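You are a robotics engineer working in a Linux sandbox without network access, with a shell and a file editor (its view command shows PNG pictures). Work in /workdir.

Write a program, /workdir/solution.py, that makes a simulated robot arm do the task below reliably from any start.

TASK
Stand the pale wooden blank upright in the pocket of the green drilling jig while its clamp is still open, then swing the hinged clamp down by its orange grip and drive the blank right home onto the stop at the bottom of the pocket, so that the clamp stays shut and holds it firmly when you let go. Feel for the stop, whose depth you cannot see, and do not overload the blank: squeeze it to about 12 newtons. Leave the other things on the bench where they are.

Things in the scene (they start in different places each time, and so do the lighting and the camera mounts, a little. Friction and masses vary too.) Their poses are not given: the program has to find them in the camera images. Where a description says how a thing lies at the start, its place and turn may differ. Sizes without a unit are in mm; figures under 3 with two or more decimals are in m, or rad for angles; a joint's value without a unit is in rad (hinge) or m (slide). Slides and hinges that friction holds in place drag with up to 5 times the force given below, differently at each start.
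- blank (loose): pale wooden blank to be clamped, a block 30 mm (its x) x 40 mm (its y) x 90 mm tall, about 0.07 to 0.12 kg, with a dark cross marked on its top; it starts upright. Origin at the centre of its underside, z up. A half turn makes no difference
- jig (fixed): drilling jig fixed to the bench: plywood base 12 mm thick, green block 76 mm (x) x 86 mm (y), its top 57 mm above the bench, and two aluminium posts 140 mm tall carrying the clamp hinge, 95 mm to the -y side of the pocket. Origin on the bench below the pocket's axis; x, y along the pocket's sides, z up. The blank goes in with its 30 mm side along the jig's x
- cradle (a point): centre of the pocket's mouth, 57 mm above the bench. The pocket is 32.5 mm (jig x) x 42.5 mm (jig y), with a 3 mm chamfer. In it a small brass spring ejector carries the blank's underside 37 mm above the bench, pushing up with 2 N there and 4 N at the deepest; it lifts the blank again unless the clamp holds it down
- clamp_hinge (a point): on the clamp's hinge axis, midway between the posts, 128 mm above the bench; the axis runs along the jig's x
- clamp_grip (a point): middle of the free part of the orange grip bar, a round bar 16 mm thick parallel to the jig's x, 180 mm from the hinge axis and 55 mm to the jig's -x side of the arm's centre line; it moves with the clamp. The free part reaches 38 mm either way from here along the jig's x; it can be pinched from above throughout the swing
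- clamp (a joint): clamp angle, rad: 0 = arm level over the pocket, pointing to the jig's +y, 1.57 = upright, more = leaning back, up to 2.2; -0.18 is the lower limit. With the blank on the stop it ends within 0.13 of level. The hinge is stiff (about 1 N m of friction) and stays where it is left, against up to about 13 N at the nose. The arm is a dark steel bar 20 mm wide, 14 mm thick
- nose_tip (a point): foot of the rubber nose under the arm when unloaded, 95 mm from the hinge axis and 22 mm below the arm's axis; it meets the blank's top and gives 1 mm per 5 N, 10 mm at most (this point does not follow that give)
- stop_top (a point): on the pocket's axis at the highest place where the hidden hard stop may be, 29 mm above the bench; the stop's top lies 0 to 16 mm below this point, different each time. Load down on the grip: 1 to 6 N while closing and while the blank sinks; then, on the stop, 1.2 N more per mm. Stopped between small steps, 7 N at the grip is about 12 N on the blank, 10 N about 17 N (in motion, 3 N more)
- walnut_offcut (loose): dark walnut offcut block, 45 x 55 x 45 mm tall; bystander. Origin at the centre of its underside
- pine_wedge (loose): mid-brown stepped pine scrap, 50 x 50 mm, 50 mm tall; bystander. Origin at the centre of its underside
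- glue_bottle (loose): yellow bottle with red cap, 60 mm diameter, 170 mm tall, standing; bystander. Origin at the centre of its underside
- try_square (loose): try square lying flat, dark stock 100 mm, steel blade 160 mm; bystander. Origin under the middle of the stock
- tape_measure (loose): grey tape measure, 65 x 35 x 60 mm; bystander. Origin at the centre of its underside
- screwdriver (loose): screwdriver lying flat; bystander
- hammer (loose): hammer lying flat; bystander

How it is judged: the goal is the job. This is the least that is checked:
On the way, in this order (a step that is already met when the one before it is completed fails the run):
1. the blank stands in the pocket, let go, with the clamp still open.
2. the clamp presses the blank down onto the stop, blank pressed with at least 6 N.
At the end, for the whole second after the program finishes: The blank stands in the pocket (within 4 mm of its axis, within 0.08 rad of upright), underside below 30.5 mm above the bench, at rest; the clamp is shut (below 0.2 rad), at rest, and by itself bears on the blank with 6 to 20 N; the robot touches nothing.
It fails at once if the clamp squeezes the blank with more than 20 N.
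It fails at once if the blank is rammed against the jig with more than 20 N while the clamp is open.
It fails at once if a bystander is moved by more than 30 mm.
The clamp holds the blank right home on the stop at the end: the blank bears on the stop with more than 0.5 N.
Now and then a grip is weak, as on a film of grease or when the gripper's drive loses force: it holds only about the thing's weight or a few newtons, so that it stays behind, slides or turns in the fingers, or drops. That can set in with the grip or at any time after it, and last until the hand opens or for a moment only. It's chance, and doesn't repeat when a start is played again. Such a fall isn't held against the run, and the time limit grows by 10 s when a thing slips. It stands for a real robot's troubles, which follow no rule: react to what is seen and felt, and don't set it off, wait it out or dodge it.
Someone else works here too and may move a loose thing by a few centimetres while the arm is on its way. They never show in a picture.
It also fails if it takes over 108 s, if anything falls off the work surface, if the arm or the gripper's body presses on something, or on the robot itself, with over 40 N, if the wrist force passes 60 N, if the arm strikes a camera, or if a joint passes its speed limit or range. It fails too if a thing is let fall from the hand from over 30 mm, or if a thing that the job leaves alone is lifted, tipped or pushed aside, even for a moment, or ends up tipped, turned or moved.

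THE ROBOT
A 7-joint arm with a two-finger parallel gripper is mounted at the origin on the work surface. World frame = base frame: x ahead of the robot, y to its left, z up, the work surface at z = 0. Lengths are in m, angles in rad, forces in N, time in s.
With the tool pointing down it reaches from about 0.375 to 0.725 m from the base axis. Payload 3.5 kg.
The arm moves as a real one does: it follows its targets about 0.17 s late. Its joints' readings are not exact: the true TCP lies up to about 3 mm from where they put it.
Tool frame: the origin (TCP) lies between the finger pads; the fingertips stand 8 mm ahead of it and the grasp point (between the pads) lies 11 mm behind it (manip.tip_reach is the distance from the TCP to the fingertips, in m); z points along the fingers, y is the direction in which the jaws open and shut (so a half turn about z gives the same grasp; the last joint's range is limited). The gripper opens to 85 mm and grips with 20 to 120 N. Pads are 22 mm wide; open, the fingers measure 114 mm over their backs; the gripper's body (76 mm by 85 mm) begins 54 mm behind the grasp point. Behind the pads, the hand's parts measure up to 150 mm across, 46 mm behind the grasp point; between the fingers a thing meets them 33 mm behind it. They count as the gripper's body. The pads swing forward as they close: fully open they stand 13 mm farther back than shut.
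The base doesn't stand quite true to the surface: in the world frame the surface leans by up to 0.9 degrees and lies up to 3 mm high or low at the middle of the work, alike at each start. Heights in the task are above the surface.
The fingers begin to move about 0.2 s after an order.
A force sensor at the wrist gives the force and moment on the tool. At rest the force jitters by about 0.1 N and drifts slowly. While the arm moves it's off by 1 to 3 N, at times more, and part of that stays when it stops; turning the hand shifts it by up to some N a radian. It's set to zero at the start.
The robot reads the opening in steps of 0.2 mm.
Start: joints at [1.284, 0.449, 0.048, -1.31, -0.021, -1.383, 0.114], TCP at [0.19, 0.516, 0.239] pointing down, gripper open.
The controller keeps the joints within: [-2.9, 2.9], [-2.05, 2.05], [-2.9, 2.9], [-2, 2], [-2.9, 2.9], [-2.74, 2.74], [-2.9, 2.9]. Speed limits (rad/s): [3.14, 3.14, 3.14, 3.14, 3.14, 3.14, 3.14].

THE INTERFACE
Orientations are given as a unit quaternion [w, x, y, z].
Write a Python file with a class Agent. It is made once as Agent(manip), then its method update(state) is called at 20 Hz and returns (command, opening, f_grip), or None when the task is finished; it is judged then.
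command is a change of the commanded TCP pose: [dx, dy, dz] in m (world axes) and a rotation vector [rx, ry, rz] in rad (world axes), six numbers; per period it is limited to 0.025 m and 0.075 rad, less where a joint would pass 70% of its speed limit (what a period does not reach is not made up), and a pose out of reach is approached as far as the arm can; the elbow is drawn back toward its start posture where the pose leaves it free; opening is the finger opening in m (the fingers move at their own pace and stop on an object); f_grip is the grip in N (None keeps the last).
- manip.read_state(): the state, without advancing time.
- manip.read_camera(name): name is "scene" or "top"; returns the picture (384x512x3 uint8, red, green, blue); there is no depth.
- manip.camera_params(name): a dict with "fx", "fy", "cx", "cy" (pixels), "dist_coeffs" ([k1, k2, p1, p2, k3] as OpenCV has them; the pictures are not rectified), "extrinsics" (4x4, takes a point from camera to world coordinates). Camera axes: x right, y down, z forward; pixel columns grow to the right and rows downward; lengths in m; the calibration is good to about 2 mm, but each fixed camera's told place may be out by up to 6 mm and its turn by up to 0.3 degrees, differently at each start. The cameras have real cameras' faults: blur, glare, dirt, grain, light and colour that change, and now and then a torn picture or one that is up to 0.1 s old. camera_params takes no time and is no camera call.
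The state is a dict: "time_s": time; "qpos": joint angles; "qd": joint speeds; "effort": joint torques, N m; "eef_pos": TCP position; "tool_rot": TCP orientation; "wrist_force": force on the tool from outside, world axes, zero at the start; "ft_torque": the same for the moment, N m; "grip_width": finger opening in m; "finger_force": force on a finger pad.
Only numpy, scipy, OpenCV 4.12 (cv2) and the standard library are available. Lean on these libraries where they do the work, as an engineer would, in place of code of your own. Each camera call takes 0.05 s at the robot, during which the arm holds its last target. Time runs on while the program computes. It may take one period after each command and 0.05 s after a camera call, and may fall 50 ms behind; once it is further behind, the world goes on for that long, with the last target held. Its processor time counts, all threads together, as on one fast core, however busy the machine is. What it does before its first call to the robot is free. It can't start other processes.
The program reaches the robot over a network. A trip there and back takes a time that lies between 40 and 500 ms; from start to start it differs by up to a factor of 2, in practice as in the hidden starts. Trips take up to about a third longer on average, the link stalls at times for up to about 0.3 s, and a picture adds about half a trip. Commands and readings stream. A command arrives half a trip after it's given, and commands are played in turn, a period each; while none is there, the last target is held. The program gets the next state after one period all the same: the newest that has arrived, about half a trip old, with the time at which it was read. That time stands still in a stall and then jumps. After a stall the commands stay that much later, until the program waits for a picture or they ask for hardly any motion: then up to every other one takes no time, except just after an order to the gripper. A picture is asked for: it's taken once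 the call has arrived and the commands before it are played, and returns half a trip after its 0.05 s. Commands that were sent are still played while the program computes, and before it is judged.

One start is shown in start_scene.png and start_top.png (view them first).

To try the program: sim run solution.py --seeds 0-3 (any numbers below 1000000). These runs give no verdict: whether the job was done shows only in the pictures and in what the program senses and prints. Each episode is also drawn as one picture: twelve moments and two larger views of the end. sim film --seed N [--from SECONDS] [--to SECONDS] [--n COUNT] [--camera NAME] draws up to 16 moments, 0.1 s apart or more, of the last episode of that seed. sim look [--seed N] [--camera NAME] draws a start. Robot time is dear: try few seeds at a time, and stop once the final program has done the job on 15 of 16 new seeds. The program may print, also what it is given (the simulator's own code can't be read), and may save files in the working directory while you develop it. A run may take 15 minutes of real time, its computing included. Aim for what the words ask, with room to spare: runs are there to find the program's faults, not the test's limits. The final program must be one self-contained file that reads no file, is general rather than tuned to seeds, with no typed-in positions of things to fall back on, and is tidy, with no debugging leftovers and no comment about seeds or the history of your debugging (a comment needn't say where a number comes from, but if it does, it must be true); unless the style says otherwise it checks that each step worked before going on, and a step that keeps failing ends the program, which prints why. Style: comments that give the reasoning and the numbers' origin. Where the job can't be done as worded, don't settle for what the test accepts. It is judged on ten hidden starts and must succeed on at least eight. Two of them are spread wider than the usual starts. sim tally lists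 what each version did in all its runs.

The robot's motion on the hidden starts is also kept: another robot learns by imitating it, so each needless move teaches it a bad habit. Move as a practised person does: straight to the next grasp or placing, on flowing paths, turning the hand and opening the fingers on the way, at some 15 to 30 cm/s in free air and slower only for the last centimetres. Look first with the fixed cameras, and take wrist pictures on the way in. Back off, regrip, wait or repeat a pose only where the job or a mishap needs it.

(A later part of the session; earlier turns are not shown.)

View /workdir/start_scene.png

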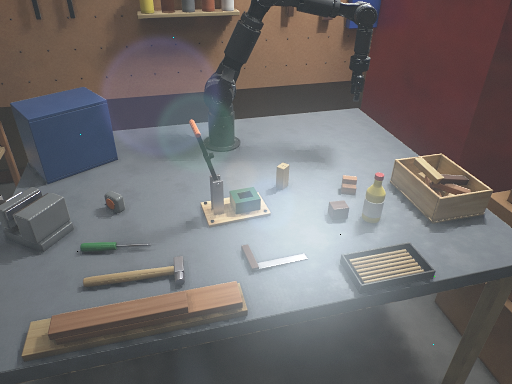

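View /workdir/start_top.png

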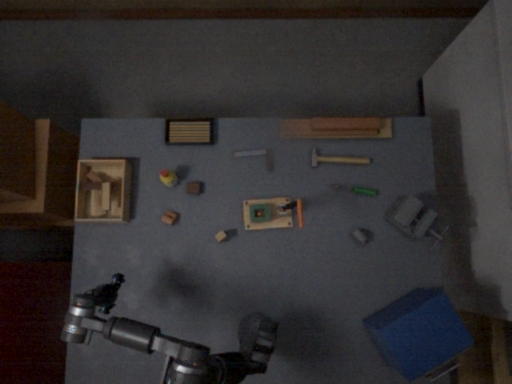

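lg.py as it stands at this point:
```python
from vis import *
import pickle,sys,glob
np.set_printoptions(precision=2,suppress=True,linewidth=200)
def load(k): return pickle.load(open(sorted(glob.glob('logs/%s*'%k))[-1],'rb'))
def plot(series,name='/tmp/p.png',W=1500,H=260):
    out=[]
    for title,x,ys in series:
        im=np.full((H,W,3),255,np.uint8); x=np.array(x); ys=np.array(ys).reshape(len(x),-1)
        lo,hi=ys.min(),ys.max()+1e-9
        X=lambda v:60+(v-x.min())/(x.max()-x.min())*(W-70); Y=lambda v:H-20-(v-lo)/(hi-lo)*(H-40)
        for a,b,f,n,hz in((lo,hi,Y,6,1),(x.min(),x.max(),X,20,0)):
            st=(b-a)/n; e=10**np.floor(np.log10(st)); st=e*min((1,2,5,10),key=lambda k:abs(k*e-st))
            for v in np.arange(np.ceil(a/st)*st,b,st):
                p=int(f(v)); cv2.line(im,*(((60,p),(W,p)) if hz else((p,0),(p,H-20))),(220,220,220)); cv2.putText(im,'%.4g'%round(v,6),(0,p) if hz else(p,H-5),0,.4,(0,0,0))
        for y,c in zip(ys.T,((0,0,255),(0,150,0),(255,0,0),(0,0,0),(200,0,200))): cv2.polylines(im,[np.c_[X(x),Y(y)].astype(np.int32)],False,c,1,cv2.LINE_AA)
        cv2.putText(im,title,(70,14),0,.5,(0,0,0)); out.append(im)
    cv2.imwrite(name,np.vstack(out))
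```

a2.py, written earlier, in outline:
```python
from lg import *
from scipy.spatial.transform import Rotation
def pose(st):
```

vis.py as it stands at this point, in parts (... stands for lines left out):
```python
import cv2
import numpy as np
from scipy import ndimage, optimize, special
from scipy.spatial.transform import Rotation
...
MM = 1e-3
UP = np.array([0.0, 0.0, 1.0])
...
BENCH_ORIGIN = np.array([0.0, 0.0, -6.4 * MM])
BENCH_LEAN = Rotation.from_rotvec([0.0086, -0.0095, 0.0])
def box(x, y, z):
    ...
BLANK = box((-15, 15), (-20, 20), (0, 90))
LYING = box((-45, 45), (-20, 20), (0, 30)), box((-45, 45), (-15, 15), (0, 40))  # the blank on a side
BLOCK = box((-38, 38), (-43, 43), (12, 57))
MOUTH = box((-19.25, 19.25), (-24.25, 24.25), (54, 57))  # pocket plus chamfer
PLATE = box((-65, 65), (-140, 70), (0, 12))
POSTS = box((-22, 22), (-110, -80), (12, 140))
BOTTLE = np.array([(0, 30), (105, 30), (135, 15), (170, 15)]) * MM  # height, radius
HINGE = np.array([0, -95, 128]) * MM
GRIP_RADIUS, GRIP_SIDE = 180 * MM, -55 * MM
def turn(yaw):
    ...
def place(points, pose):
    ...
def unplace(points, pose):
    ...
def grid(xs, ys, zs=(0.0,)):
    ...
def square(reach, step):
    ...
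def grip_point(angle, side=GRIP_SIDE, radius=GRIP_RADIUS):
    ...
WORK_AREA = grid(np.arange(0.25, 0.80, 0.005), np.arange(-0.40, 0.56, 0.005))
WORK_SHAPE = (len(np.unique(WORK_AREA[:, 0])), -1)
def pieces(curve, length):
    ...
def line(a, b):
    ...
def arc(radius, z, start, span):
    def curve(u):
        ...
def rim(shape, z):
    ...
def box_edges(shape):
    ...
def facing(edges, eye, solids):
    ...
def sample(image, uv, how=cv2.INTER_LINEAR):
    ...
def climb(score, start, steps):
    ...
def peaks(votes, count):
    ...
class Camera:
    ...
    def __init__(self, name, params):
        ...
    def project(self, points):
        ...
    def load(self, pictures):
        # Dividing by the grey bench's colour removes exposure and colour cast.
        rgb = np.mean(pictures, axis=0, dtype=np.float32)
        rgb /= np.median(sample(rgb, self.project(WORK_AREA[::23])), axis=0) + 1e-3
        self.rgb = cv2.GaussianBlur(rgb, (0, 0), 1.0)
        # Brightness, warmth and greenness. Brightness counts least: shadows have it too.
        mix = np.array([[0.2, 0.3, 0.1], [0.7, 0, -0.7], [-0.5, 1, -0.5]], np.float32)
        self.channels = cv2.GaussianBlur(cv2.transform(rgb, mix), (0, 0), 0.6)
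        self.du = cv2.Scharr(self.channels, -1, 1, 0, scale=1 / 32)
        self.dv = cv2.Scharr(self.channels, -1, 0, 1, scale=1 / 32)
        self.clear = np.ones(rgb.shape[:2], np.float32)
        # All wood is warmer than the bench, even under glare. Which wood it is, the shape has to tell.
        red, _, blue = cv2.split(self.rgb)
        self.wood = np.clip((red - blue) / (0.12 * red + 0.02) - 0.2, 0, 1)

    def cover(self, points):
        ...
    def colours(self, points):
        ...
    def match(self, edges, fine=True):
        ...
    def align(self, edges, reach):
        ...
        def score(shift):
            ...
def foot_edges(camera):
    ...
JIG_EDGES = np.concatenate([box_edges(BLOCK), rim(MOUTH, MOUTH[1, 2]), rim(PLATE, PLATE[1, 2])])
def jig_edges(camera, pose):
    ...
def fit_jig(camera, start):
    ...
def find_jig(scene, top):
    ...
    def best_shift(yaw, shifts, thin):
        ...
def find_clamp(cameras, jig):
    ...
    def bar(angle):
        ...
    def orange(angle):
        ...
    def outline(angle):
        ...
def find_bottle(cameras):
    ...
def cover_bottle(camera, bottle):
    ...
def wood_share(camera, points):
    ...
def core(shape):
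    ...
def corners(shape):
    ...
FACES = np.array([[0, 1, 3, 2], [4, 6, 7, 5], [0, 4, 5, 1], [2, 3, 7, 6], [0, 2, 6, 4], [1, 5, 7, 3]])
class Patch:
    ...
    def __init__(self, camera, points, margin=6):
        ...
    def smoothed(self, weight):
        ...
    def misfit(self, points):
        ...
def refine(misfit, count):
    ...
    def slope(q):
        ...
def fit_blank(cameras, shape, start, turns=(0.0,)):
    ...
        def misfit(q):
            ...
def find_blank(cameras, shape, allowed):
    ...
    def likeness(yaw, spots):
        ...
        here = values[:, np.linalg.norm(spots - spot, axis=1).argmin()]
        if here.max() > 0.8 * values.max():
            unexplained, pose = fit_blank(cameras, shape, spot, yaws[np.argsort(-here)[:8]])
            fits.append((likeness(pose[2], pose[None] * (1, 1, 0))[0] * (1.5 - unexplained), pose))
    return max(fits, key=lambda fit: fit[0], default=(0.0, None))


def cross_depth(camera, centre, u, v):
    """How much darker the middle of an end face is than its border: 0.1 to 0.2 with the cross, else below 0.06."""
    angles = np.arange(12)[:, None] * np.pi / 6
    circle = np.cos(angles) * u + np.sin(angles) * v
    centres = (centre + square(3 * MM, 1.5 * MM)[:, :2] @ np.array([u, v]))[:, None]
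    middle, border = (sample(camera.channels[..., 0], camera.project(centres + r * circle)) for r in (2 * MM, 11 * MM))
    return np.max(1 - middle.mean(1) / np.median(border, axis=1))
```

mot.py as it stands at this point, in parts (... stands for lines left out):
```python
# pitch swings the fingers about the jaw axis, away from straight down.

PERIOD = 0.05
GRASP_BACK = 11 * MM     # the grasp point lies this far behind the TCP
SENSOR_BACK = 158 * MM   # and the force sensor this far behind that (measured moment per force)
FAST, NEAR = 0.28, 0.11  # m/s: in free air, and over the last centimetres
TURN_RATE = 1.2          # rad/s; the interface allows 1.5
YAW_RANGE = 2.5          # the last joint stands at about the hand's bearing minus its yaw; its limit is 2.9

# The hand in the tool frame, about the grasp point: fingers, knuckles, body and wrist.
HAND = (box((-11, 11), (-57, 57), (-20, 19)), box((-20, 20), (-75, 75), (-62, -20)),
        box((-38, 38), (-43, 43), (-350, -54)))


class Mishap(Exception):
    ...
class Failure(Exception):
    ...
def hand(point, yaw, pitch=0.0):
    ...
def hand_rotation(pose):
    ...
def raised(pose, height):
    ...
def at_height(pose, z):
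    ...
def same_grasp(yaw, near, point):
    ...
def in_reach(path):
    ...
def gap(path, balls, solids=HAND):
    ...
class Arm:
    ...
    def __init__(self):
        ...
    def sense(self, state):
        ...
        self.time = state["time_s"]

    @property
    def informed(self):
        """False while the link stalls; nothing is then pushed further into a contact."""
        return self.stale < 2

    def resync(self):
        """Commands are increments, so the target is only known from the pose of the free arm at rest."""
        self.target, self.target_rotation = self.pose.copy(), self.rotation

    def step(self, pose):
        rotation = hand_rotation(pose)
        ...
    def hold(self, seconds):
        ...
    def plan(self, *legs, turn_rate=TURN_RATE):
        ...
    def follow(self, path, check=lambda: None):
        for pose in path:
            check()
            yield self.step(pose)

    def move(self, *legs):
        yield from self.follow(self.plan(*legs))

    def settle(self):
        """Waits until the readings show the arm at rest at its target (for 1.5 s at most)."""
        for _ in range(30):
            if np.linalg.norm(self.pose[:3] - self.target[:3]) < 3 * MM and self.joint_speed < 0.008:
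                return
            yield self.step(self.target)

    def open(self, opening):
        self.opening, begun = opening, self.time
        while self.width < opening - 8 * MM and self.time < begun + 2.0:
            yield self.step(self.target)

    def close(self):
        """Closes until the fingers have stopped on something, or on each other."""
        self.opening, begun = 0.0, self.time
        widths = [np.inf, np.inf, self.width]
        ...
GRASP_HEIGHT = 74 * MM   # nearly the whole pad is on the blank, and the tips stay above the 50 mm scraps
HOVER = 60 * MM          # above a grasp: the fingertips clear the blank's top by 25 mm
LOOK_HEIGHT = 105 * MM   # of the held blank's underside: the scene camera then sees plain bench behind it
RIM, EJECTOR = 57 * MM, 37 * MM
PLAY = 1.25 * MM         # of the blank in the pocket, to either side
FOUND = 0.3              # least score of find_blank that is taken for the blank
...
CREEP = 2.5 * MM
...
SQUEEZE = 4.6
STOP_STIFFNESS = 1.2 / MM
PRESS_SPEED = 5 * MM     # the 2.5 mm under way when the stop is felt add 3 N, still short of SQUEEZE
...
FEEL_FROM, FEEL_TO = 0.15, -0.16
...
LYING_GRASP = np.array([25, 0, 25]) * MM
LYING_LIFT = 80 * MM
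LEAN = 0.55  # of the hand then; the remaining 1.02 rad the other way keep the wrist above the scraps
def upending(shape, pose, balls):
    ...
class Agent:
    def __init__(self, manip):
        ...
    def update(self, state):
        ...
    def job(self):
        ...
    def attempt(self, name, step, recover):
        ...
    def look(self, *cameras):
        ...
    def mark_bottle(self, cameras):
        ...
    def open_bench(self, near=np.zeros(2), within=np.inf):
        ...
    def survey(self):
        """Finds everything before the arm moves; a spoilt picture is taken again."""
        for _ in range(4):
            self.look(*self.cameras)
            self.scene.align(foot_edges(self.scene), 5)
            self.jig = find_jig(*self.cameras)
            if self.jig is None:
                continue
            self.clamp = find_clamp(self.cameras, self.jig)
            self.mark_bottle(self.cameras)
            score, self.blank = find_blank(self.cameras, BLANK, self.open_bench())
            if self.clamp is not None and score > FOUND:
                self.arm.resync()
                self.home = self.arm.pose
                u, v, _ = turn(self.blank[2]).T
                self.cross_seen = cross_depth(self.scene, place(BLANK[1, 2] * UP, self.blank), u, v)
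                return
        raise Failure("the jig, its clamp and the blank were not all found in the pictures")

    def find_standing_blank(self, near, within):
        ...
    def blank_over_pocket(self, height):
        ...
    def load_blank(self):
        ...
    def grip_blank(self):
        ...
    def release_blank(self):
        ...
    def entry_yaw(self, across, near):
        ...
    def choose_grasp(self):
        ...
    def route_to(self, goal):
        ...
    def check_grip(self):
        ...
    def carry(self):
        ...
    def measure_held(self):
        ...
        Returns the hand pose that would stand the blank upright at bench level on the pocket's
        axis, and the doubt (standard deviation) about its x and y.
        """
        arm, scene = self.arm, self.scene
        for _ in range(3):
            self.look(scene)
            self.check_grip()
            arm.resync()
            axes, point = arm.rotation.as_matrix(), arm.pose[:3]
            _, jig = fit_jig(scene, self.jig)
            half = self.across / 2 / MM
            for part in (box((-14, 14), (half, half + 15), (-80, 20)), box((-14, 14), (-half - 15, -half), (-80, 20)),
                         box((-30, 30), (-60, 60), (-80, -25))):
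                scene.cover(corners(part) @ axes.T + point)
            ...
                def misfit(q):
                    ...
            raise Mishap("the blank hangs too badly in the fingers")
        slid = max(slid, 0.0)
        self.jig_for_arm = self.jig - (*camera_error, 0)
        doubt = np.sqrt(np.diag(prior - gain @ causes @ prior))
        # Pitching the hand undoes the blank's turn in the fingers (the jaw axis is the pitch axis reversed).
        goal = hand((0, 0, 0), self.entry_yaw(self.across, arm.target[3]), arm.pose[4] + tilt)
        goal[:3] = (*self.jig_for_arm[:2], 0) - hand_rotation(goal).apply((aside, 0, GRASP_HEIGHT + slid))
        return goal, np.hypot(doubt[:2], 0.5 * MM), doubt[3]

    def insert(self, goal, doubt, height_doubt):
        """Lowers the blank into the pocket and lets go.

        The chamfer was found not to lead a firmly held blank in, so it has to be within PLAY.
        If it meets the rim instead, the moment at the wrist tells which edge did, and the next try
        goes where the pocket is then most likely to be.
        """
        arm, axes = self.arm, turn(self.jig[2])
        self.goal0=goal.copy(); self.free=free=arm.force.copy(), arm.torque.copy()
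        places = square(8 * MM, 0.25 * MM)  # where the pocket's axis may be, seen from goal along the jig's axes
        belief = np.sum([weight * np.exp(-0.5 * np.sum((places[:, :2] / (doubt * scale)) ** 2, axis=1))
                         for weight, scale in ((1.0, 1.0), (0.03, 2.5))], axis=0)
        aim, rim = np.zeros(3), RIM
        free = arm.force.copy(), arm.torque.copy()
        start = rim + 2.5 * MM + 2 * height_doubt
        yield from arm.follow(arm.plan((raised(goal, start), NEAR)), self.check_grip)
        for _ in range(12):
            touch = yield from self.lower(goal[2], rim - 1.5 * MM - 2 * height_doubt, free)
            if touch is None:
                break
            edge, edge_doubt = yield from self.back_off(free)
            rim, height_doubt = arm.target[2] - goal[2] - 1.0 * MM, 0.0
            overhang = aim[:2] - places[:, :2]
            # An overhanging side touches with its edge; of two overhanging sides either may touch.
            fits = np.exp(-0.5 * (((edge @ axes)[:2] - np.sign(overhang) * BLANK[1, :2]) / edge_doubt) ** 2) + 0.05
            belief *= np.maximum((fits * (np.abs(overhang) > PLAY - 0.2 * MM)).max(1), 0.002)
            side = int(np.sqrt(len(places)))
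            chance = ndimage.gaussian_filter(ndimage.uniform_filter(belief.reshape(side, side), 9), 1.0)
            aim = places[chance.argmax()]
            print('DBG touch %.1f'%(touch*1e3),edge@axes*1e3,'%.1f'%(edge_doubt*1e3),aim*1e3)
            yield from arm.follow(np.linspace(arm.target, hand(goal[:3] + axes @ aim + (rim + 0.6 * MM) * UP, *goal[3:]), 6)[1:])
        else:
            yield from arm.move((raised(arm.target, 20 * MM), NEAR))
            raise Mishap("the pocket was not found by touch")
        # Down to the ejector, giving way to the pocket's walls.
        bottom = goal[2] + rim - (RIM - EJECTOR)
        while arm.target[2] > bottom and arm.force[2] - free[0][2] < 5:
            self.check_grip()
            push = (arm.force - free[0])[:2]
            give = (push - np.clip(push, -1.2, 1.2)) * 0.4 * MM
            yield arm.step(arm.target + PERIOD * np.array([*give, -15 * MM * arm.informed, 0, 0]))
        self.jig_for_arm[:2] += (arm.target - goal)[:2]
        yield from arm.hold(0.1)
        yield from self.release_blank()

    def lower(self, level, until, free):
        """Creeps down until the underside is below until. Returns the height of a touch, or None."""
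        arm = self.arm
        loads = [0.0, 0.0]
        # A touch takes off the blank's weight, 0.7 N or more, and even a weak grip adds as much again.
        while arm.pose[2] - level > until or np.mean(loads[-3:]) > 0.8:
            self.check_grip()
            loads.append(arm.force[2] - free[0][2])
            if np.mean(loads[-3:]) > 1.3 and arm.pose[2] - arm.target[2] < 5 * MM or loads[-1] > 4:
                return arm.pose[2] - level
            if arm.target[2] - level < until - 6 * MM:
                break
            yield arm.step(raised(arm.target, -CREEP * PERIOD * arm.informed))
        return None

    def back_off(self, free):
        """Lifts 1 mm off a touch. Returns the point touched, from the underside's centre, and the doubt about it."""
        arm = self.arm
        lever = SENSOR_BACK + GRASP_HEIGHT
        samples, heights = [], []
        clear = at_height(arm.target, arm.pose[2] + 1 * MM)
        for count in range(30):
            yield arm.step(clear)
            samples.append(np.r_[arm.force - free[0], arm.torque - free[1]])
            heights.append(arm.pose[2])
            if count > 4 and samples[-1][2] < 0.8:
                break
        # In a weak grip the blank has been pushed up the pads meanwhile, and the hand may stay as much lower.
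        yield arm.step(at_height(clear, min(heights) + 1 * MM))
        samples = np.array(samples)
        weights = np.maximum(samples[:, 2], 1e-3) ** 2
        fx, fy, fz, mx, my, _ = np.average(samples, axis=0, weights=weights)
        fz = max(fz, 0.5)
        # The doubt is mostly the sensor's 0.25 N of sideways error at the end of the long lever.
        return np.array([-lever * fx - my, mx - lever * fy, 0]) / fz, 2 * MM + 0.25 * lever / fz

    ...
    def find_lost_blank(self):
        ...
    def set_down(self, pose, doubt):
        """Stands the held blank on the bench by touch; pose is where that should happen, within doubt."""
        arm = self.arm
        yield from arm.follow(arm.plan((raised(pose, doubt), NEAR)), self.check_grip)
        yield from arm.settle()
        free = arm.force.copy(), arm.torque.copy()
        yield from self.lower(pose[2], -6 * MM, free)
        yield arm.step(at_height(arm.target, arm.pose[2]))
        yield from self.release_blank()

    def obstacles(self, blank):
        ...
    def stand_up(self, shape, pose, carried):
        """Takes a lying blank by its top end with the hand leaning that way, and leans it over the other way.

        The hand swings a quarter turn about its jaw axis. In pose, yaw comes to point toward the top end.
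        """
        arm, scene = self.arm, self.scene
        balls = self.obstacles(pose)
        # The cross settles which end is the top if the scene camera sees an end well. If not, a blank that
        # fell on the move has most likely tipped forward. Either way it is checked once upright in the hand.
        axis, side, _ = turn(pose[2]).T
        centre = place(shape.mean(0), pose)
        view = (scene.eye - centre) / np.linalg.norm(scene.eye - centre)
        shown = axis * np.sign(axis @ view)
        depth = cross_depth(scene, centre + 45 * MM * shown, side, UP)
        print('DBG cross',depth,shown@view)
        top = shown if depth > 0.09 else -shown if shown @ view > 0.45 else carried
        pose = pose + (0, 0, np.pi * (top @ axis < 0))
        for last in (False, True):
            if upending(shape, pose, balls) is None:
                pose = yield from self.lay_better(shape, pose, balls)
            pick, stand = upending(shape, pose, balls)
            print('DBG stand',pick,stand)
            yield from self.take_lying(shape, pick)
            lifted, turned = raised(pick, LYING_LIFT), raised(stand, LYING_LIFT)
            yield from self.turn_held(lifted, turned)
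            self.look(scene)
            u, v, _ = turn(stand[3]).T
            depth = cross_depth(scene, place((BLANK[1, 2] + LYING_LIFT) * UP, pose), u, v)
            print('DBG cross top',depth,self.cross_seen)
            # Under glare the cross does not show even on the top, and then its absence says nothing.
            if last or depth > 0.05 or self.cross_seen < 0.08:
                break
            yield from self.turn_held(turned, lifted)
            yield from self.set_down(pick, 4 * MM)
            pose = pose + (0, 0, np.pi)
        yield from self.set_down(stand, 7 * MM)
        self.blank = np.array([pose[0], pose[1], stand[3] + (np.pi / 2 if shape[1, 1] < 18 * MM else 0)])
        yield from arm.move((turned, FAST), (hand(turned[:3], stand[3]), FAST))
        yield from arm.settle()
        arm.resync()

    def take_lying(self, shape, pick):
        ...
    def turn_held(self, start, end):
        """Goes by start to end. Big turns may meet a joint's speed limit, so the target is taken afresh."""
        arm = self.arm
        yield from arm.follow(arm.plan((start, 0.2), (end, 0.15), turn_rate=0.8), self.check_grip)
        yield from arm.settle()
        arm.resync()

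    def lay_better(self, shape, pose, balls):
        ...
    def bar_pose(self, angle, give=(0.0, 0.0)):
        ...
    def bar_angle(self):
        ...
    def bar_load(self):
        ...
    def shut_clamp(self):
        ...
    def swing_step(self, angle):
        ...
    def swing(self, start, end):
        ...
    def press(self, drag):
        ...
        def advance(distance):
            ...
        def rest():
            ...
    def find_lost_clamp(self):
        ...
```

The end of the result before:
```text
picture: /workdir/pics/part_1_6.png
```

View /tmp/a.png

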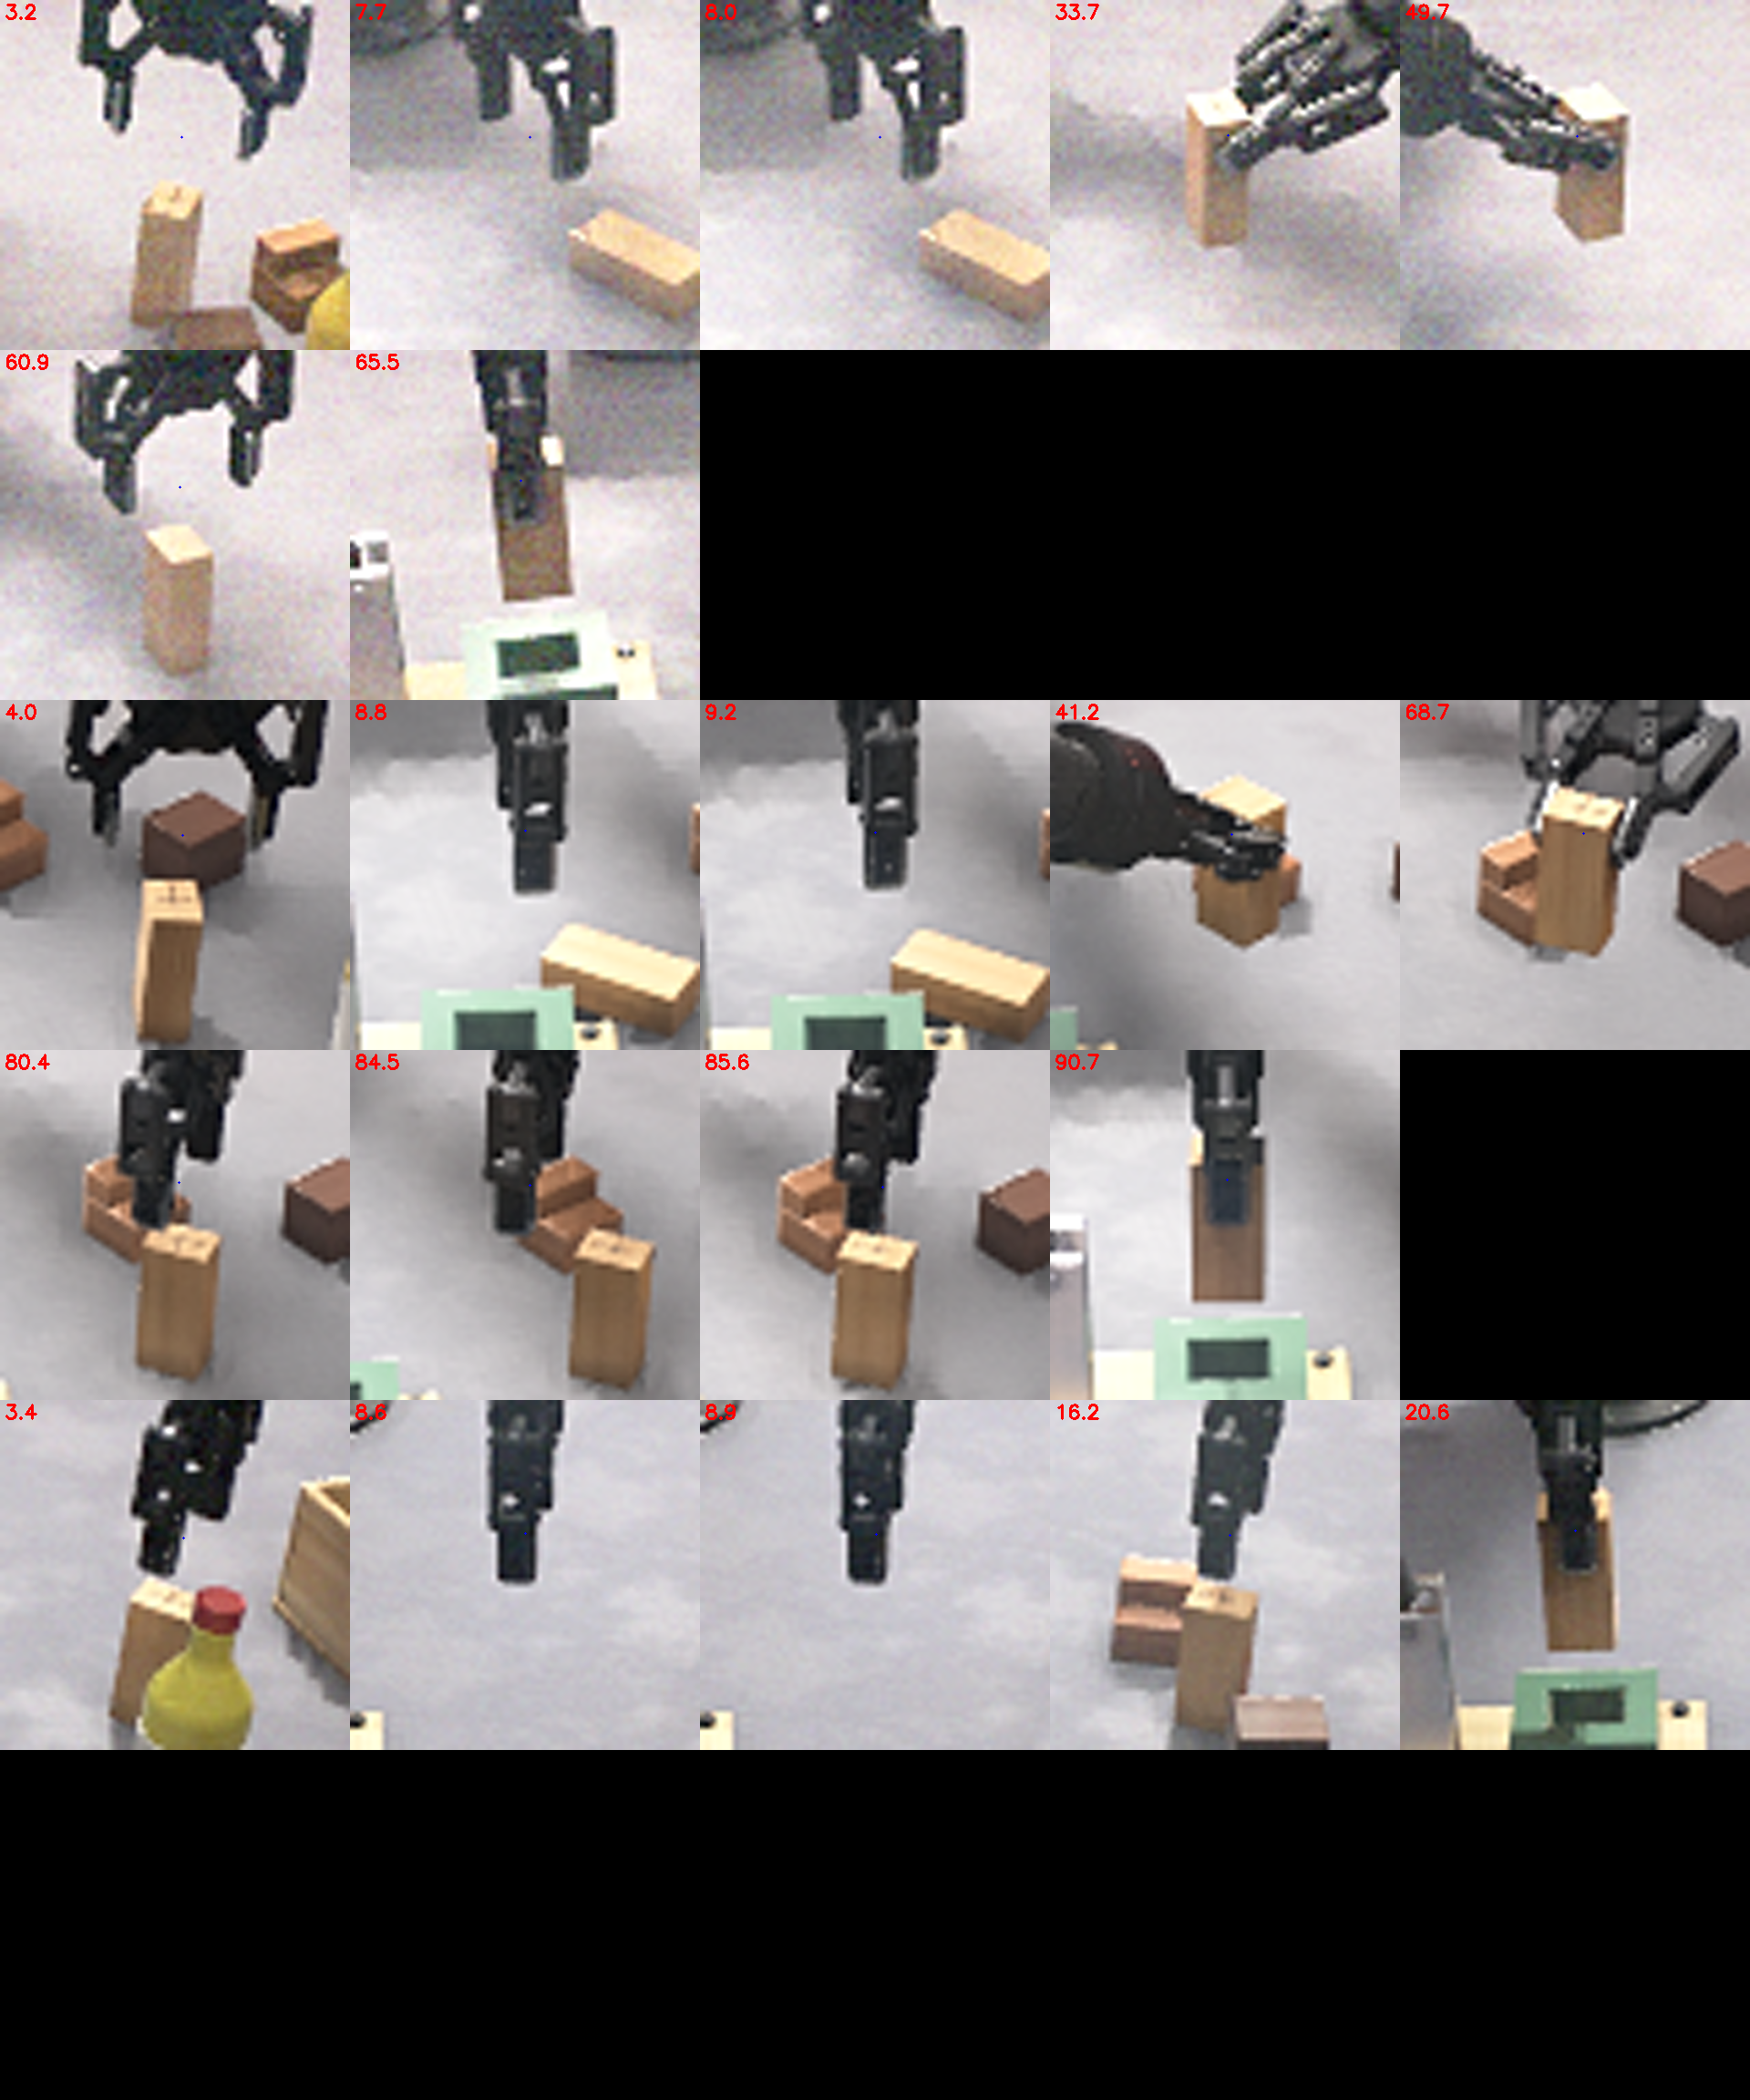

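```bash
cd /workdir; cat > a10.py <<'E'
from lg import *
from a2 import show,pose
d=load(20132); S=Camera('scene',d['cam']['scene']); S.shift=d['shift'][0]; j=d['vars']['jig']; g=d['vars']['goal0']; print(j*1e3,g*1e3)
n,im,st=d['pics'][-1]; p,R=pose(st); print(p*1e3,st['time_s'])
B=box((-20,20),(-15,15),(-16,74))
a=show(S,im,np.vstack([(box_edges(B)@R.T+p+[-.00166,-.00012,0]).reshape(-1,3),place(jig_edges(S,j),j).reshape(-1,3)]),p-[0,0,.09],w=40,k=12)
cv2.imwrite('/tmp/a.png',a)
for l in d['log'][::4]:
    if l['t']>20: print('%.2f'%l['t'],(l['pose']-g)*1e3,l['force'],l['torque'],'%.1f'%l['st']['finger_force'])
def cd(c,centre,u,v,ch):
    angles = np.arange(12)[:, None] * np.pi / 6
    circle = np.cos(angles) * u + np.sin(angles) * v
    centres = (centre + square(6 * MM, 1.5 * MM)[:, :2] @ np.array([u, v]))[:, None]
    middle, border = (sample(ch, c.project(centres + r * circle)) for r in (2 * MM, 9 * MM))
    return np.max(1 - middle.mean(1) / np.median(border, axis=1)), np.median(border)
for k,ts in((20131,(33.7,49.7)),(20130,(41.2,68.7))):
    d=load(k); S=Camera('scene',d['cam']['scene']); S.shift=d['shift'][0]
    for n,im,st in d['pics']:
        if min(abs(st['time_s']-np.array(ts)))<.1:
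            p,R=pose(st); v=R[:,1]; u=np.cross(v,UP); back=-R[:,2]*[1,1,0]; back/=np.linalg.norm(back)
            print(k,st['time_s'],[np.array(cd(S,p+.02*UP-.01*back,u,v,cv2.GaussianBlur(im[...,c].astype(np.float32),(0,0),.6))) for c in range(3)])
E
python3 a10.py
```

View /tmp/a.png

```text
[ 499.66 -108.04 -205.67] [ 500.79 -108.55   74.   1365.13   -9.04]
[ 500.77 -106.37  180.25] 20.65
20.12 [ -0.54   4.15 106.22  -0.96   6.82] [-0.31 -0.24 -1.43] [-0.03  0.01  0.01] 25.2
20.31 [ -0.18   1.81 106.71   3.14   6.07] [-0.18  0.14 -0.9 ] [-0.01  0.   -0.  ] 25.2
20.80 [ -0.19   1.37 106.23   2.77   6.06] [ 0.03 -0.42 -1.22] [ 0.    0.01 -0.01] 25.2
20.98 [ -0.09   0.49 105.31   0.9    6.23] [ 0.04 -0.59 -0.36] [-0.01  0.01 -0.01] 25.2
21.20 [ 1.58 -0.11 95.46  0.56  5.01] [-0.39 -0.83 -0.58] [-0.    0.01 -0.01] 25.2
21.39 [ 0.5  -0.59 76.9  -0.98  2.46] [-0.6  -0.4  -1.02] [-0.    0.01 -0.01] 25.2
21.61 [ 0.14 -1.11 63.04 -2.21  0.59] [-0.61  0.47 -1.23] [-0.01  0.01 -0.01] 25.2
21.77 [ 0.19 -1.18 60.3  -2.34  0.16] [ 0.03 -0.16 -1.3 ] [-0.01  0.01 -0.  ] 25.2
22.00 [ 0.16 -1.13 59.25 -2.3  -0.06] [-0.17 -0.39 -0.83] [-0.    0.01 -0.02] 25.2
22.21 [ 0.12 -1.07 58.63 -2.3  -0.25] [-0.03 -0.34 -0.85] [-0.01  0.   -0.01] 25.2
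22.40 [ 0.14 -1.01 58.35 -2.3  -0.41] [-0.12  0.    1.58] [-0.01  0.02 -0.02] 25.5
22.60 [ 0.15 -0.97 58.24 -2.51 -0.5 ] [0.01 0.37 6.44] [-0.01  0.04 -0.01] 26.1
22.80 [ 0.13 -0.99 58.22 -2.47 -0.44] [0.18 0.26 6.53] [-0.01 -0.    0.  ] 26.2
23.01 [ 0.14 -1.   58.22 -2.46 -0.37] [0.02 0.43 6.96] [-0.   -0.01 -0.  ] 26.2
23.21 [ 0.14 -0.98 58.22 -2.44 -0.38] [-0.06  0.54  7.27] [ 0.01  0.   -0.02] 26.2
23.39 [ 0.16 -0.96 58.19 -2.43 -0.38] [-0.19  0.51  7.49] [ 0.01  0.03 -0.01] 26.2
23.61 [ 0.14 -0.96 58.19 -2.4  -0.33] [-0.02  0.54  7.82] [ 0.03  0.03 -0.  ] 26.3
23.81 [ 0.16 -0.98 58.18 -2.39 -0.32] [-0.1   0.46  8.02] [ 0.02  0.02 -0.01] 26.3
24.00 [ 0.17 -0.96 58.18 -2.41 -0.33] [-0.04  0.61  8.22] [ 0.01  0.02 -0.01] 26.3
24.21 [ 0.19 -0.93 58.18 -2.39 -0.3 ] [-0.08  0.55  8.33] [-0.    0.03 -0.01] 26.3
24.38 [ 0.21 -0.93 58.19 -3.86 -0.08] [-0.09  0.1   8.05] [-0.09  0.04 -0.  ] 26.4
24.59 [ 0.26 -0.83 58.18 -4.94  0.4 ] [-0.14 -0.63  7.08] [-0.27  0.07  0.  ] 26.4
24.79 [ 0.27 -0.81 58.17 -5.1   0.5 ] [-0.18 -0.83  6.95] [-0.29  0.07  0.  ] 26.3
24.99 [ 0.28 -0.8  58.17 -5.02  0.58] [-0.17 -0.77  6.86] [-0.31  0.06  0.01] 26.3
25.19 [ 0.27 -0.82 58.16 -5.02  0.63] [-0.15 -0.8   6.92] [-0.32  0.08  0.  ] 26.3
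25.41 [ 0.28 -0.79 58.15 -5.01  0.57] [-0.21 -0.78  6.97] [-0.32  0.07 -0.  ] 26.3
25.60 [ 0.29 -0.8  58.18 -5.03  0.61] [-0.09 -0.85  7.17] [-0.31  0.08  0.  ] 26.3
25.80 [ 0.28 -0.79 58.17 -4.97  0.62] [-0.35 -0.88  7.33] [-0.31  0.08  0.01] 26.3
26.01 [ 0.29 -0.79 58.16 -4.95  0.62] [-0.16 -0.8   7.45] [-0.32  0.07  0.01] 26.3
26.20 [ 0.29 -0.84 58.19 -4.32  0.57] [-0.08 -0.65  6.68] [-0.26  0.07  0.01] 26.3
26.27 [ 0.33 -0.89 58.22 -4.11  0.38] [-0.63 -0.3   5.59] [-0.14  0.15 -0.01] 26.1
26.61 [ 1.13 -0.68 58.37 -4.14 -0.06] [ 0.08 -0.33 -0.36] [-0.05  0.04 -0.01] 25.4
26.81 [ 1.71 -0.51 58.63 -2.91 -0.28] [ 0.02 -0.07 -1.  ] [ 0.    0.01 -0.02] 25.3
27.00 [ 1.79 -0.35 58.65 -3.68 -0.28] [-0.39 -0.19 -0.93] [-0.02  0.01 -0.01] 25.3
27.20 [ 1.32  1.91 57.87 -3.22 -0.22] [ 0.15  0.02 -0.5 ] [-0.01  0.02 -0.  ] 25.3
27.41 [ 1.04  2.63 57.92 -2.5   0.01] [-0.24 -0.4  -0.91] [-0.06  0.01 -0.02] 25.3
27.59 [ 0.97  2.7  57.72 -2.28  0.14] [-0.26 -0.95 -0.55] [-0.16  0.04 -0.01] 25.3
27.77 [ 0.96  2.71 57.51 -2.25  0.11] [-0.26 -0.99 -0.59] [-0.16  0.04 -0.01] 25.3
27.93 [ 0.92  2.73 57.32 -2.23  0.1 ] [ 0.05 -0.83 -0.69] [-0.18  0.04 -0.01] 25.3
28.20 [ 1.01  2.69 57.08 -2.28  0.04] [-0.44 -0.76 -0.52] [-0.16  0.08 -0.01] 25.3
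28.41 [ 1.14  2.68 56.82 -2.26  0.01] [-0.27 -0.76 -0.69] [-0.18  0.05 -0.01] 25.3
28.61 [ 1.02  2.68 55.88 -2.3   0.15] [-0.05 -0.73 -0.6 ] [-0.15  0.03 -0.01] 25.3
28.79 [ 0.98  2.69 54.9  -2.13  0.24] [-0.24 -0.83 -0.83] [-0.17  0.04 -0.01] 25.3
29.01 [ 0.91  2.66 52.03 -2.33  0.06] [-0.02 -0.84 -0.87] [-0.14  0.03 -0.02] 25.3
29.15 [ 0.89  2.67 49.96 -2.48  0.05] [-0.07 -0.66 -0.72] [-0.13  0.03 -0.02] 25.3
29.41 [ 0.86  2.68 46.56 -2.51  0.05] [-0.23 -0.7  -0.36] [-0.14  0.04 -0.02] 25.3
29.58 [ 0.9   2.64 44.63 -2.55  0.08] [-0.29 -1.07 -0.79] [-0.17  0.04 -0.02] 25.3
29.81 [ 0.88  2.67 41.35 -2.49  0.06] [-0.42 -0.82 -0.2 ] [-0.15  0.04 -0.02] 25.3
30.00 [ 0.84  2.68 38.64 -2.56  0.  ] [-0.35 -0.96 -0.34] [-0.16  0.02 -0.02] 25.3
30.21 [ 1.    2.74 38.02 -2.46 -0.12] [ 0.14 -0.21 -0.16] [-0.01  0.   -0.01] 0.0
30.40 [ 1.27  4.29 37.8   0.35 -0.37] [-0.25  0.35 -0.24] [ 0.01 -0.01 -0.  ] 0.0
30.59 [ 1.23  4.17 37.81  0.09 -0.32] [-0.2  -0.22 -0.03] [-0.    0.01 -0.01] 0.0
30.80 [-0.5   3.9  44.75 -0.93 -0.27] [ 0.25 -0.3   0.23] [-0.    0.01 -0.  ] 0.0
20131 33.725 [array([  0.01, 254.08], dtype=float32), array([  0.02, 251.93], dtype=float32), array([  0.07, 238.6 ], dtype=float32)]
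20131 49.6917 [array([  0.  , 254.74], dtype=float32), array([  0.  , 254.54], dtype=float32), array([  0.01, 242.99], dtype=float32)]
20130 41.2167 [array([  0. , 254.7], dtype=float32), array([  0.01, 244.33], dtype=float32), array([  0.02, 200.77], dtype=float32)]
20130 68.7167 [array([  0.03, 248.27], dtype=float32), array([  0.08, 234.5 ], dtype=float32), array([  0.09, 190.39], dtype=float32)]
```

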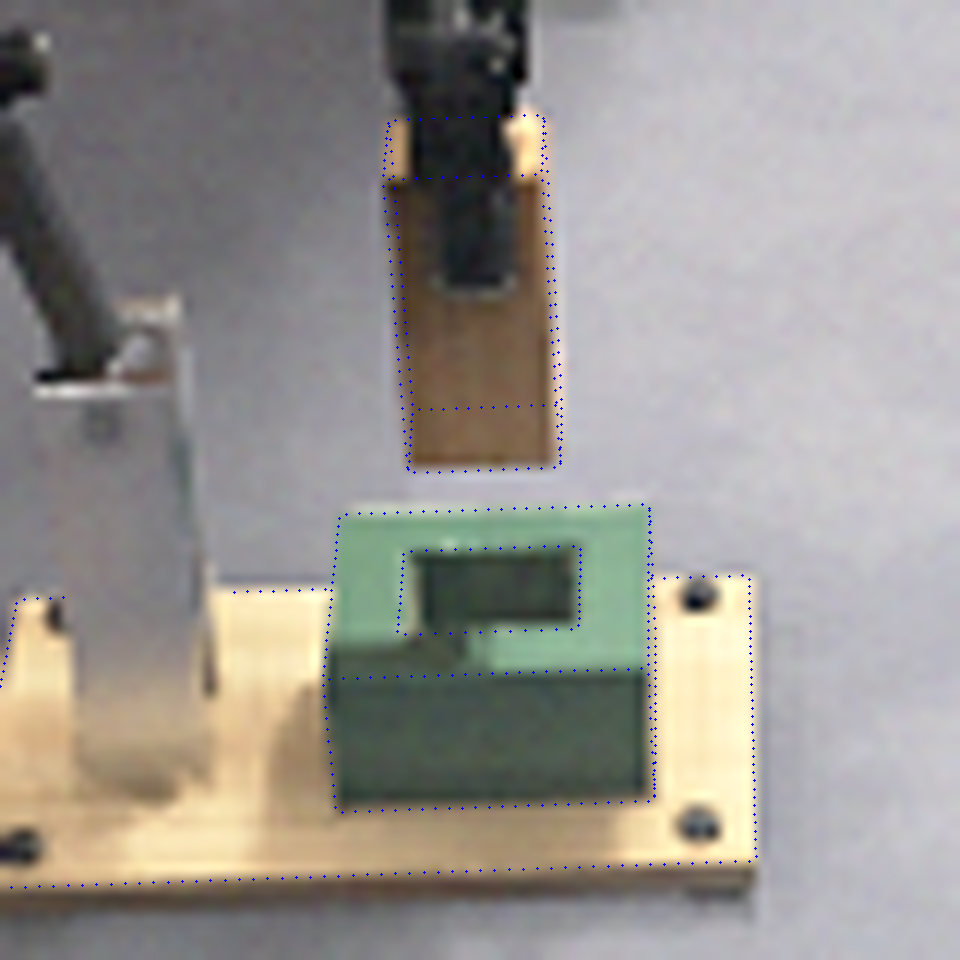

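```bash
cd /workdir; python3 - <<'E'
def rep(a,b,n=1):
    global s
    assert s.count(a)==n,(a,s.count(a))
    s=s.replace(a,b)
def cut(a,b,new):
    global s
    i=s.index(a); j=s.index(b,i); s=s[:i]+new+s[j:]
s=open('vis.py').read()
s=s[:s.index("def cross_depth")]+'''def cross_depth(camera, centre, u, v):
    """How much darker than its border the darkest spot near the middle of an end face is.

    About 0.07 or more with the cross and 0.02 without. Blue is used, as it saturates last on pale wood.
    """
    angles = np.arange(12)[:, None] * np.pi / 6
    circle = np.cos(angles) * u + np.sin(angles) * v
    centres = (centre + square(6 * MM, 1.5 * MM)[:, :2] @ np.array([u, v]))[:, None]
    middle, border = (sample(camera.blue, camera.project(centres + r * circle)) for r in (2 * MM, 9 * MM))
    return np.max(1 - middle.mean(1) / np.median(border, axis=1))
'''
rep("        self.clear = np.ones(","        self.blue = cv2.GaussianBlur(rgb[..., 2], (0, 0), 0.6)\n        self.clear = np.ones(")
open('vis.py','w').write(s)

s=open('mot.py').read()
cut("    def resync(self)","    def step(",'''    def assume_target(self, offset=0.0):
        """Commands are increments, so the target has to be inferred from the reading of the arm at rest."""
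        self.target = self.pose + offset
        self.target_rotation = hand_rotation(self.target)

''')
rep("self.arm.resync()","self.arm.assume_target(START_SAG)")
s=s.replace("            arm.resync()\n","").replace("        arm.resync()\n","")
rep("YAW_RANGE = 2.5 ","""# At the start the arm stands this far short of its target: it came to rest as much beyond
# the sum of the commands after every later move (measured, alike at each start).
START_SAG = np.array([1.37, 0.45, 1.19, 1.2, -2.9]) * 1e-3
YAW_RANGE = 2.5 """)
cut("    def settle(self)","    def open(",'''    def settle(self):
        """Waits until the arm is at rest at its target. If it stops elsewhere, a limit has swallowed commands."""
        for _ in range(36):
            error = np.abs(self.pose - self.target)
            if error[:3].max() < 1.5 * MM and error[3:].max() < 0.01 and self.joint_speed < 0.008:
                return
            yield self.step(self.target)
        print('DBG resync',(self.pose-self.target)*1e3)
        self.assume_target()

''')
rep('"""Goes by start to end. Big turns may meet a joint\'s speed limit, so the target is taken afresh."""','"""Goes by start to end, turning gently since a leaning wrist has to turn its joints faster."""')
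rep('''        top = shown if depth > 0.09 else -shown if shown @ view > 0.45 else carried
''','''        top = carried if shown @ view < 0.6 else shown if depth > 0.07 else -shown
''')
rep("depth > 0.05 or self.cross_seen < 0.08","depth > 0.04 or self.cross_seen < 0.06")
rep("((1.0, 1.0), (0.03, 2.5))","((1.0, 1.0), (0.05, 2.0), (0.003, 4.0))")
rep("np.hypot(doubt[:2], 0.5 * MM)","np.hypot(doubt[:2], 0.6 * MM)")
rep("** 2) + 0.05\n","** 2) + 0.02\n")
cut("        samples, heights = [], []","        samples = np.array(samples)",'''        samples, heights = [], [arm.pose[2]]
        for count in range(40):
            # In a weak grip the blank is pushed up the pads, and the hand may then stay as much lower.
            # If the load has not gone by the time it should have, the hand goes on rising.
            yield arm.step(at_height(arm.target, min(heights) + 1 * MM + max(count - 16, 0) * CREEP * PERIOD))
            samples.append(np.r_[arm.force - free[0], arm.torque - free[1]])
            heights.append(arm.pose[2])
            if count > 4 and samples[-1][2] < 0.8:
                break
''')
rep("        self.goal0=goal.copy(); self.free=free=arm.force.copy(), arm.torque.copy()\n","        self.goal0=goal.copy()\n")
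rep("def lower(self, level, until, free):","def lower(self, level, until, free, speed=CREEP):")
rep("-CREEP * PERIOD * arm.informed","-speed * PERIOD * arm.informed")
rep("self.lower(pose[2], -6 * MM, free)","self.lower(pose[2], -6 * MM, free, 2 * CREEP)")
rep(" and arm.pose[2] - arm.target[2] < 5 * MM or"," and arm.pose[2] - arm.target[2] < 2 * speed or")
open('mot.py','w').write(s)
E
cat vis.py mot.py wrap.py > dev.py; sim run dev.py --seeds 100-107 | grep -v "gaps\|drawn"
```

```text
seed 100: ran (24.28 s, 1.16 s of it while the program computed)
  peaks (forces smoothed over 0.04 s; joint_speed as a share of its limit): {'wrist_N': 6.65, 'joint_speed': 0.22}
  printed:
    log 24958_155440
    DBG relook [   -3.438    -0.796 -2949.237]
    4.7 s, loading the blank: the fingers did not close on the blank
    DBG relook [-11.931   2.027 239.576]
    9.1 s, loading the blank: the fingers did not close on the blank
    DBG relook [ -9.004   0.307 245.938]
    13.6 s, loading the blank: the fingers did not close on the blank
    DBG relook [ -8.854  -0.202 272.764]
    18.2 s, loading the blank: the fingers did not close on the blank
    DBG relook [ -8.819  -0.537 325.667]
    22.8 s, loading the blank: the fingers did not close on the blank
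    Giving up: loading the blank keeps failing
seed 101: ran (32.98 s, 0.71 s of it while the program computed)
  peaks (forces smoothed over 0.04 s; joint_speed as a share of its limit): {'wrist_N': 16.32, 'joint_speed': 0.34}
  printed:
    log 24962_155502
    DBG relook [  0.492   0.153 -19.97 ]
    DBG held [np.float64(0.74), np.float64(0.74), np.float64(0.74)] [-1.608 -1.687] -0.006489249484365519 [0.027 0.002 0.138] False
    DBG share [-1.271 -0.391 -1.273 -0.033]
    DBG touch 56.7 [16.526 -3.777  0.   ] 9.1 [-1.75  0.25  0.  ]
    DBG over pocket 0.15537774747335917 [-0.64  -0.207 46.961] 1.0
    DBG drag 7.155731185637556
    DBG level 7.61 rise 3.44 squeezed 3.08 angle 0.051 t 28.8
    DBG level 7.61 rise 4.73 squeezed 3.87 angle 0.047 t 29.9
    DBG end clamp 0.07999999999999982
    Done: the blank is clamped on the stop.
seed 102: ran (30.11 s, 0.6 s of it while the program computed)
  peaks (forces smoothed over 0.04 s; joint_speed as a share of its limit): {'wrist_N': 17.61, 'joint_speed': 0.47}; upsets: ['blank was moved 26 mm at 2.3 s']
  printed:
    log 24960_155320
    DBG relook [-25.717   8.773 -32.933]
    DBG held [np.float64(0.96), np.float64(0.96), np.float64(0.96)] [-4.413  7.627] 0.05886726322767409 [-0.046 -0.044 -0.079] False
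    DBG share [ 0.082  1.418  5.671 -3.317]
    DBG over pocket 0.18626807484140384 [ -2.622  -0.209 -15.394] 1.0
    DBG drag 6.9764471651906845
    DBG level 7.82 rise 3.97 squeezed 3.12 angle 0.051 t 26.3
    DBG level 7.82 rise 4.65 squeezed 3.52 angle 0.049 t 27.3
    DBG end clamp 0.1119999999999998
    Done: the blank is clamped on the stop.
seed 103: ran (35.78 s, 0.65 s of it while the program computed)
  peaks (forces smoothed over 0.04 s; joint_speed as a share of its limit): {'wrist_N': 16.33, 'joint_speed': 0.47}; upsets: ['blank was moved 18 mm at 2.1 s']
  printed:
    log 24963_152242
    DBG relook [  0.062 -18.145 -64.863]
    DBG resync [-0.116  0.008 -0.004  0.013 -0.01 ]
    DBG held [np.float64(0.9), np.float64(0.9), np.float64(0.9)] [ 0.379 -4.446] 0.015404619139826187 [-0.159 -0.016  2.53 ] True
    DBG share [-0.162 -0.944  3.548 -0.137]
    DBG touch 57.9 [ -5.45  -18.103   0.   ] 14.1 [0.25 2.   0.  ]
    DBG touch 57.9 [-10.344 -13.749   0.   ] 13.2 [2.25 0.25 0.  ]
    DBG over pocket 0.20999357867508245 [  0.449   0.966 -31.568] 1.0
    DBG drag 6.562162532392712
    DBG level 7.61 rise 3.80 squeezed 2.79 angle -0.053 t 32.0
    DBG level 7.61 rise 4.53 squeezed 3.32 angle -0.056 t 33.0
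    DBG end clamp 0.011999999999999865
    Done: the blank is clamped on the stop.
seed 104: ran (31.05 s, 0.53 s of it while the program computed)
  peaks (forces smoothed over 0.04 s; joint_speed as a share of its limit): {'wrist_N': 14.38, 'joint_speed': 0.34}
  printed:
    log 26319_155089
    DBG relook [ 0.097 -0.206 16.259]
    DBG resync [-0.     0.038  0.018  0.077 -0.064]
    DBG held [np.float64(0.72), np.float64(0.72), np.float64(0.72)] [2.089 0.727] -0.00865422044637233 [-0.097  0.064 -1.625] True
    DBG share [0.049 0.199 0.818 1.237]
    DBG over pocket 0.1685983809125739 [-0.333  0.19   9.477] 1.0
    DBG drag 6.9409200518345635
    DBG level 7.61 rise 3.92 squeezed 3.26 angle 0.023 t 27.3
    DBG level 7.61 rise 4.69 squeezed 3.68 angle 0.020 t 28.2
    DBG end clamp 0.08399999999999982
    Done: the blank is clamped on the stop.
seed 105: ran (28.18 s, 0.62 s of it while the program computed)
  peaks (forces smoothed over 0.04 s; joint_speed as a share of its limit): {'wrist_N': 14.2, 'joint_speed': 0.37}; upsets: ['blank was moved 29 mm at 2.6 s']
  printed:
    log 26474_152637
    DBG relook [  22.082   19.307 3123.045]
    DBG resync [-0.187  0.004 -0.053  0.054  0.089]
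    DBG held [np.float64(0.94), np.float64(0.94), np.float64(0.94)] [-3.778 -2.823] -0.08467959161914966 [-0.113 -0.068  1.043] False
    DBG share [-2.893 -0.571 -2.238 -0.058]
    DBG over pocket 0.25483816235306883 [  0.569   1.151 -24.588] 1.0
    DBG drag 6.860657695404355
    DBG level 7.98 rise 3.59 squeezed 3.06 angle 0.064 t 24.5
    DBG level 7.98 rise 4.42 squeezed 3.61 angle 0.061 t 25.4
    DBG end clamp 0.11599999999999983
    Done: the blank is clamped on the stop.
seed 106: ran (36.64 s, 0.51 s of it while the program computed)
  peaks (forces smoothed over 0.04 s; joint_speed as a share of its limit): {'wrist_N': 14.73, 'joint_speed': 0.35}
  printed:
    log 26683_151687
    DBG relook [   -0.436     0.661 -3161.545]
    DBG held [np.float64(0.71), np.float64(0.71), np.float64(0.71)] [-3.626 -0.942] -0.004057858729624142 [ 0.041 -0.032  3.636] False
    DBG share [-2.75  -0.156 -0.793 -0.063]
    DBG touch 55.8 [ 5.709 -2.008  0.   ] 9.4 [-1.75  0.25  0.  ]
    DBG over pocket 0.21312596506899917 [ -0.135   0.463 -27.638] 1.0
    DBG drag 7.8932600101447115
    DBG level 8.51 rise 4.09 squeezed 3.15 angle -0.050 t 32.7
    DBG level 8.51 rise 4.44 squeezed 3.35 angle -0.051 t 33.6
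    DBG end clamp 0.02399999999999987
    Done: the blank is clamped on the stop.
seed 107: ran (31.7 s, 0.8 s of it while the program computed)
  peaks (forces smoothed over 0.04 s; joint_speed as a share of its limit): {'wrist_N': 14.9, 'joint_speed': 0.36}
  printed:
    log 26814_154374
    DBG relook [-0.398 -0.364 55.399]
    DBG resync [-0.08   0.063 -0.001  0.141 -0.116]
    DBG held [np.float64(0.83), np.float64(0.83), np.float64(0.83)] [ 1.761 -1.854] -0.010840144714706939 [-0.127  0.091  0.076] False
    DBG share [ 1.161 -0.239 -1.611  0.028]
    DBG over pocket 0.22120379378211535 [ -0.078   0.549 -72.362] 1.0
    DBG drag 7.375984825334237
    DBG level 8.07 rise 5.24 squeezed 3.39 angle -0.039 t 28.7
    DBG end clamp 0.019999999999999858
    Done: the blank is clamped on the stop.
8 run
```

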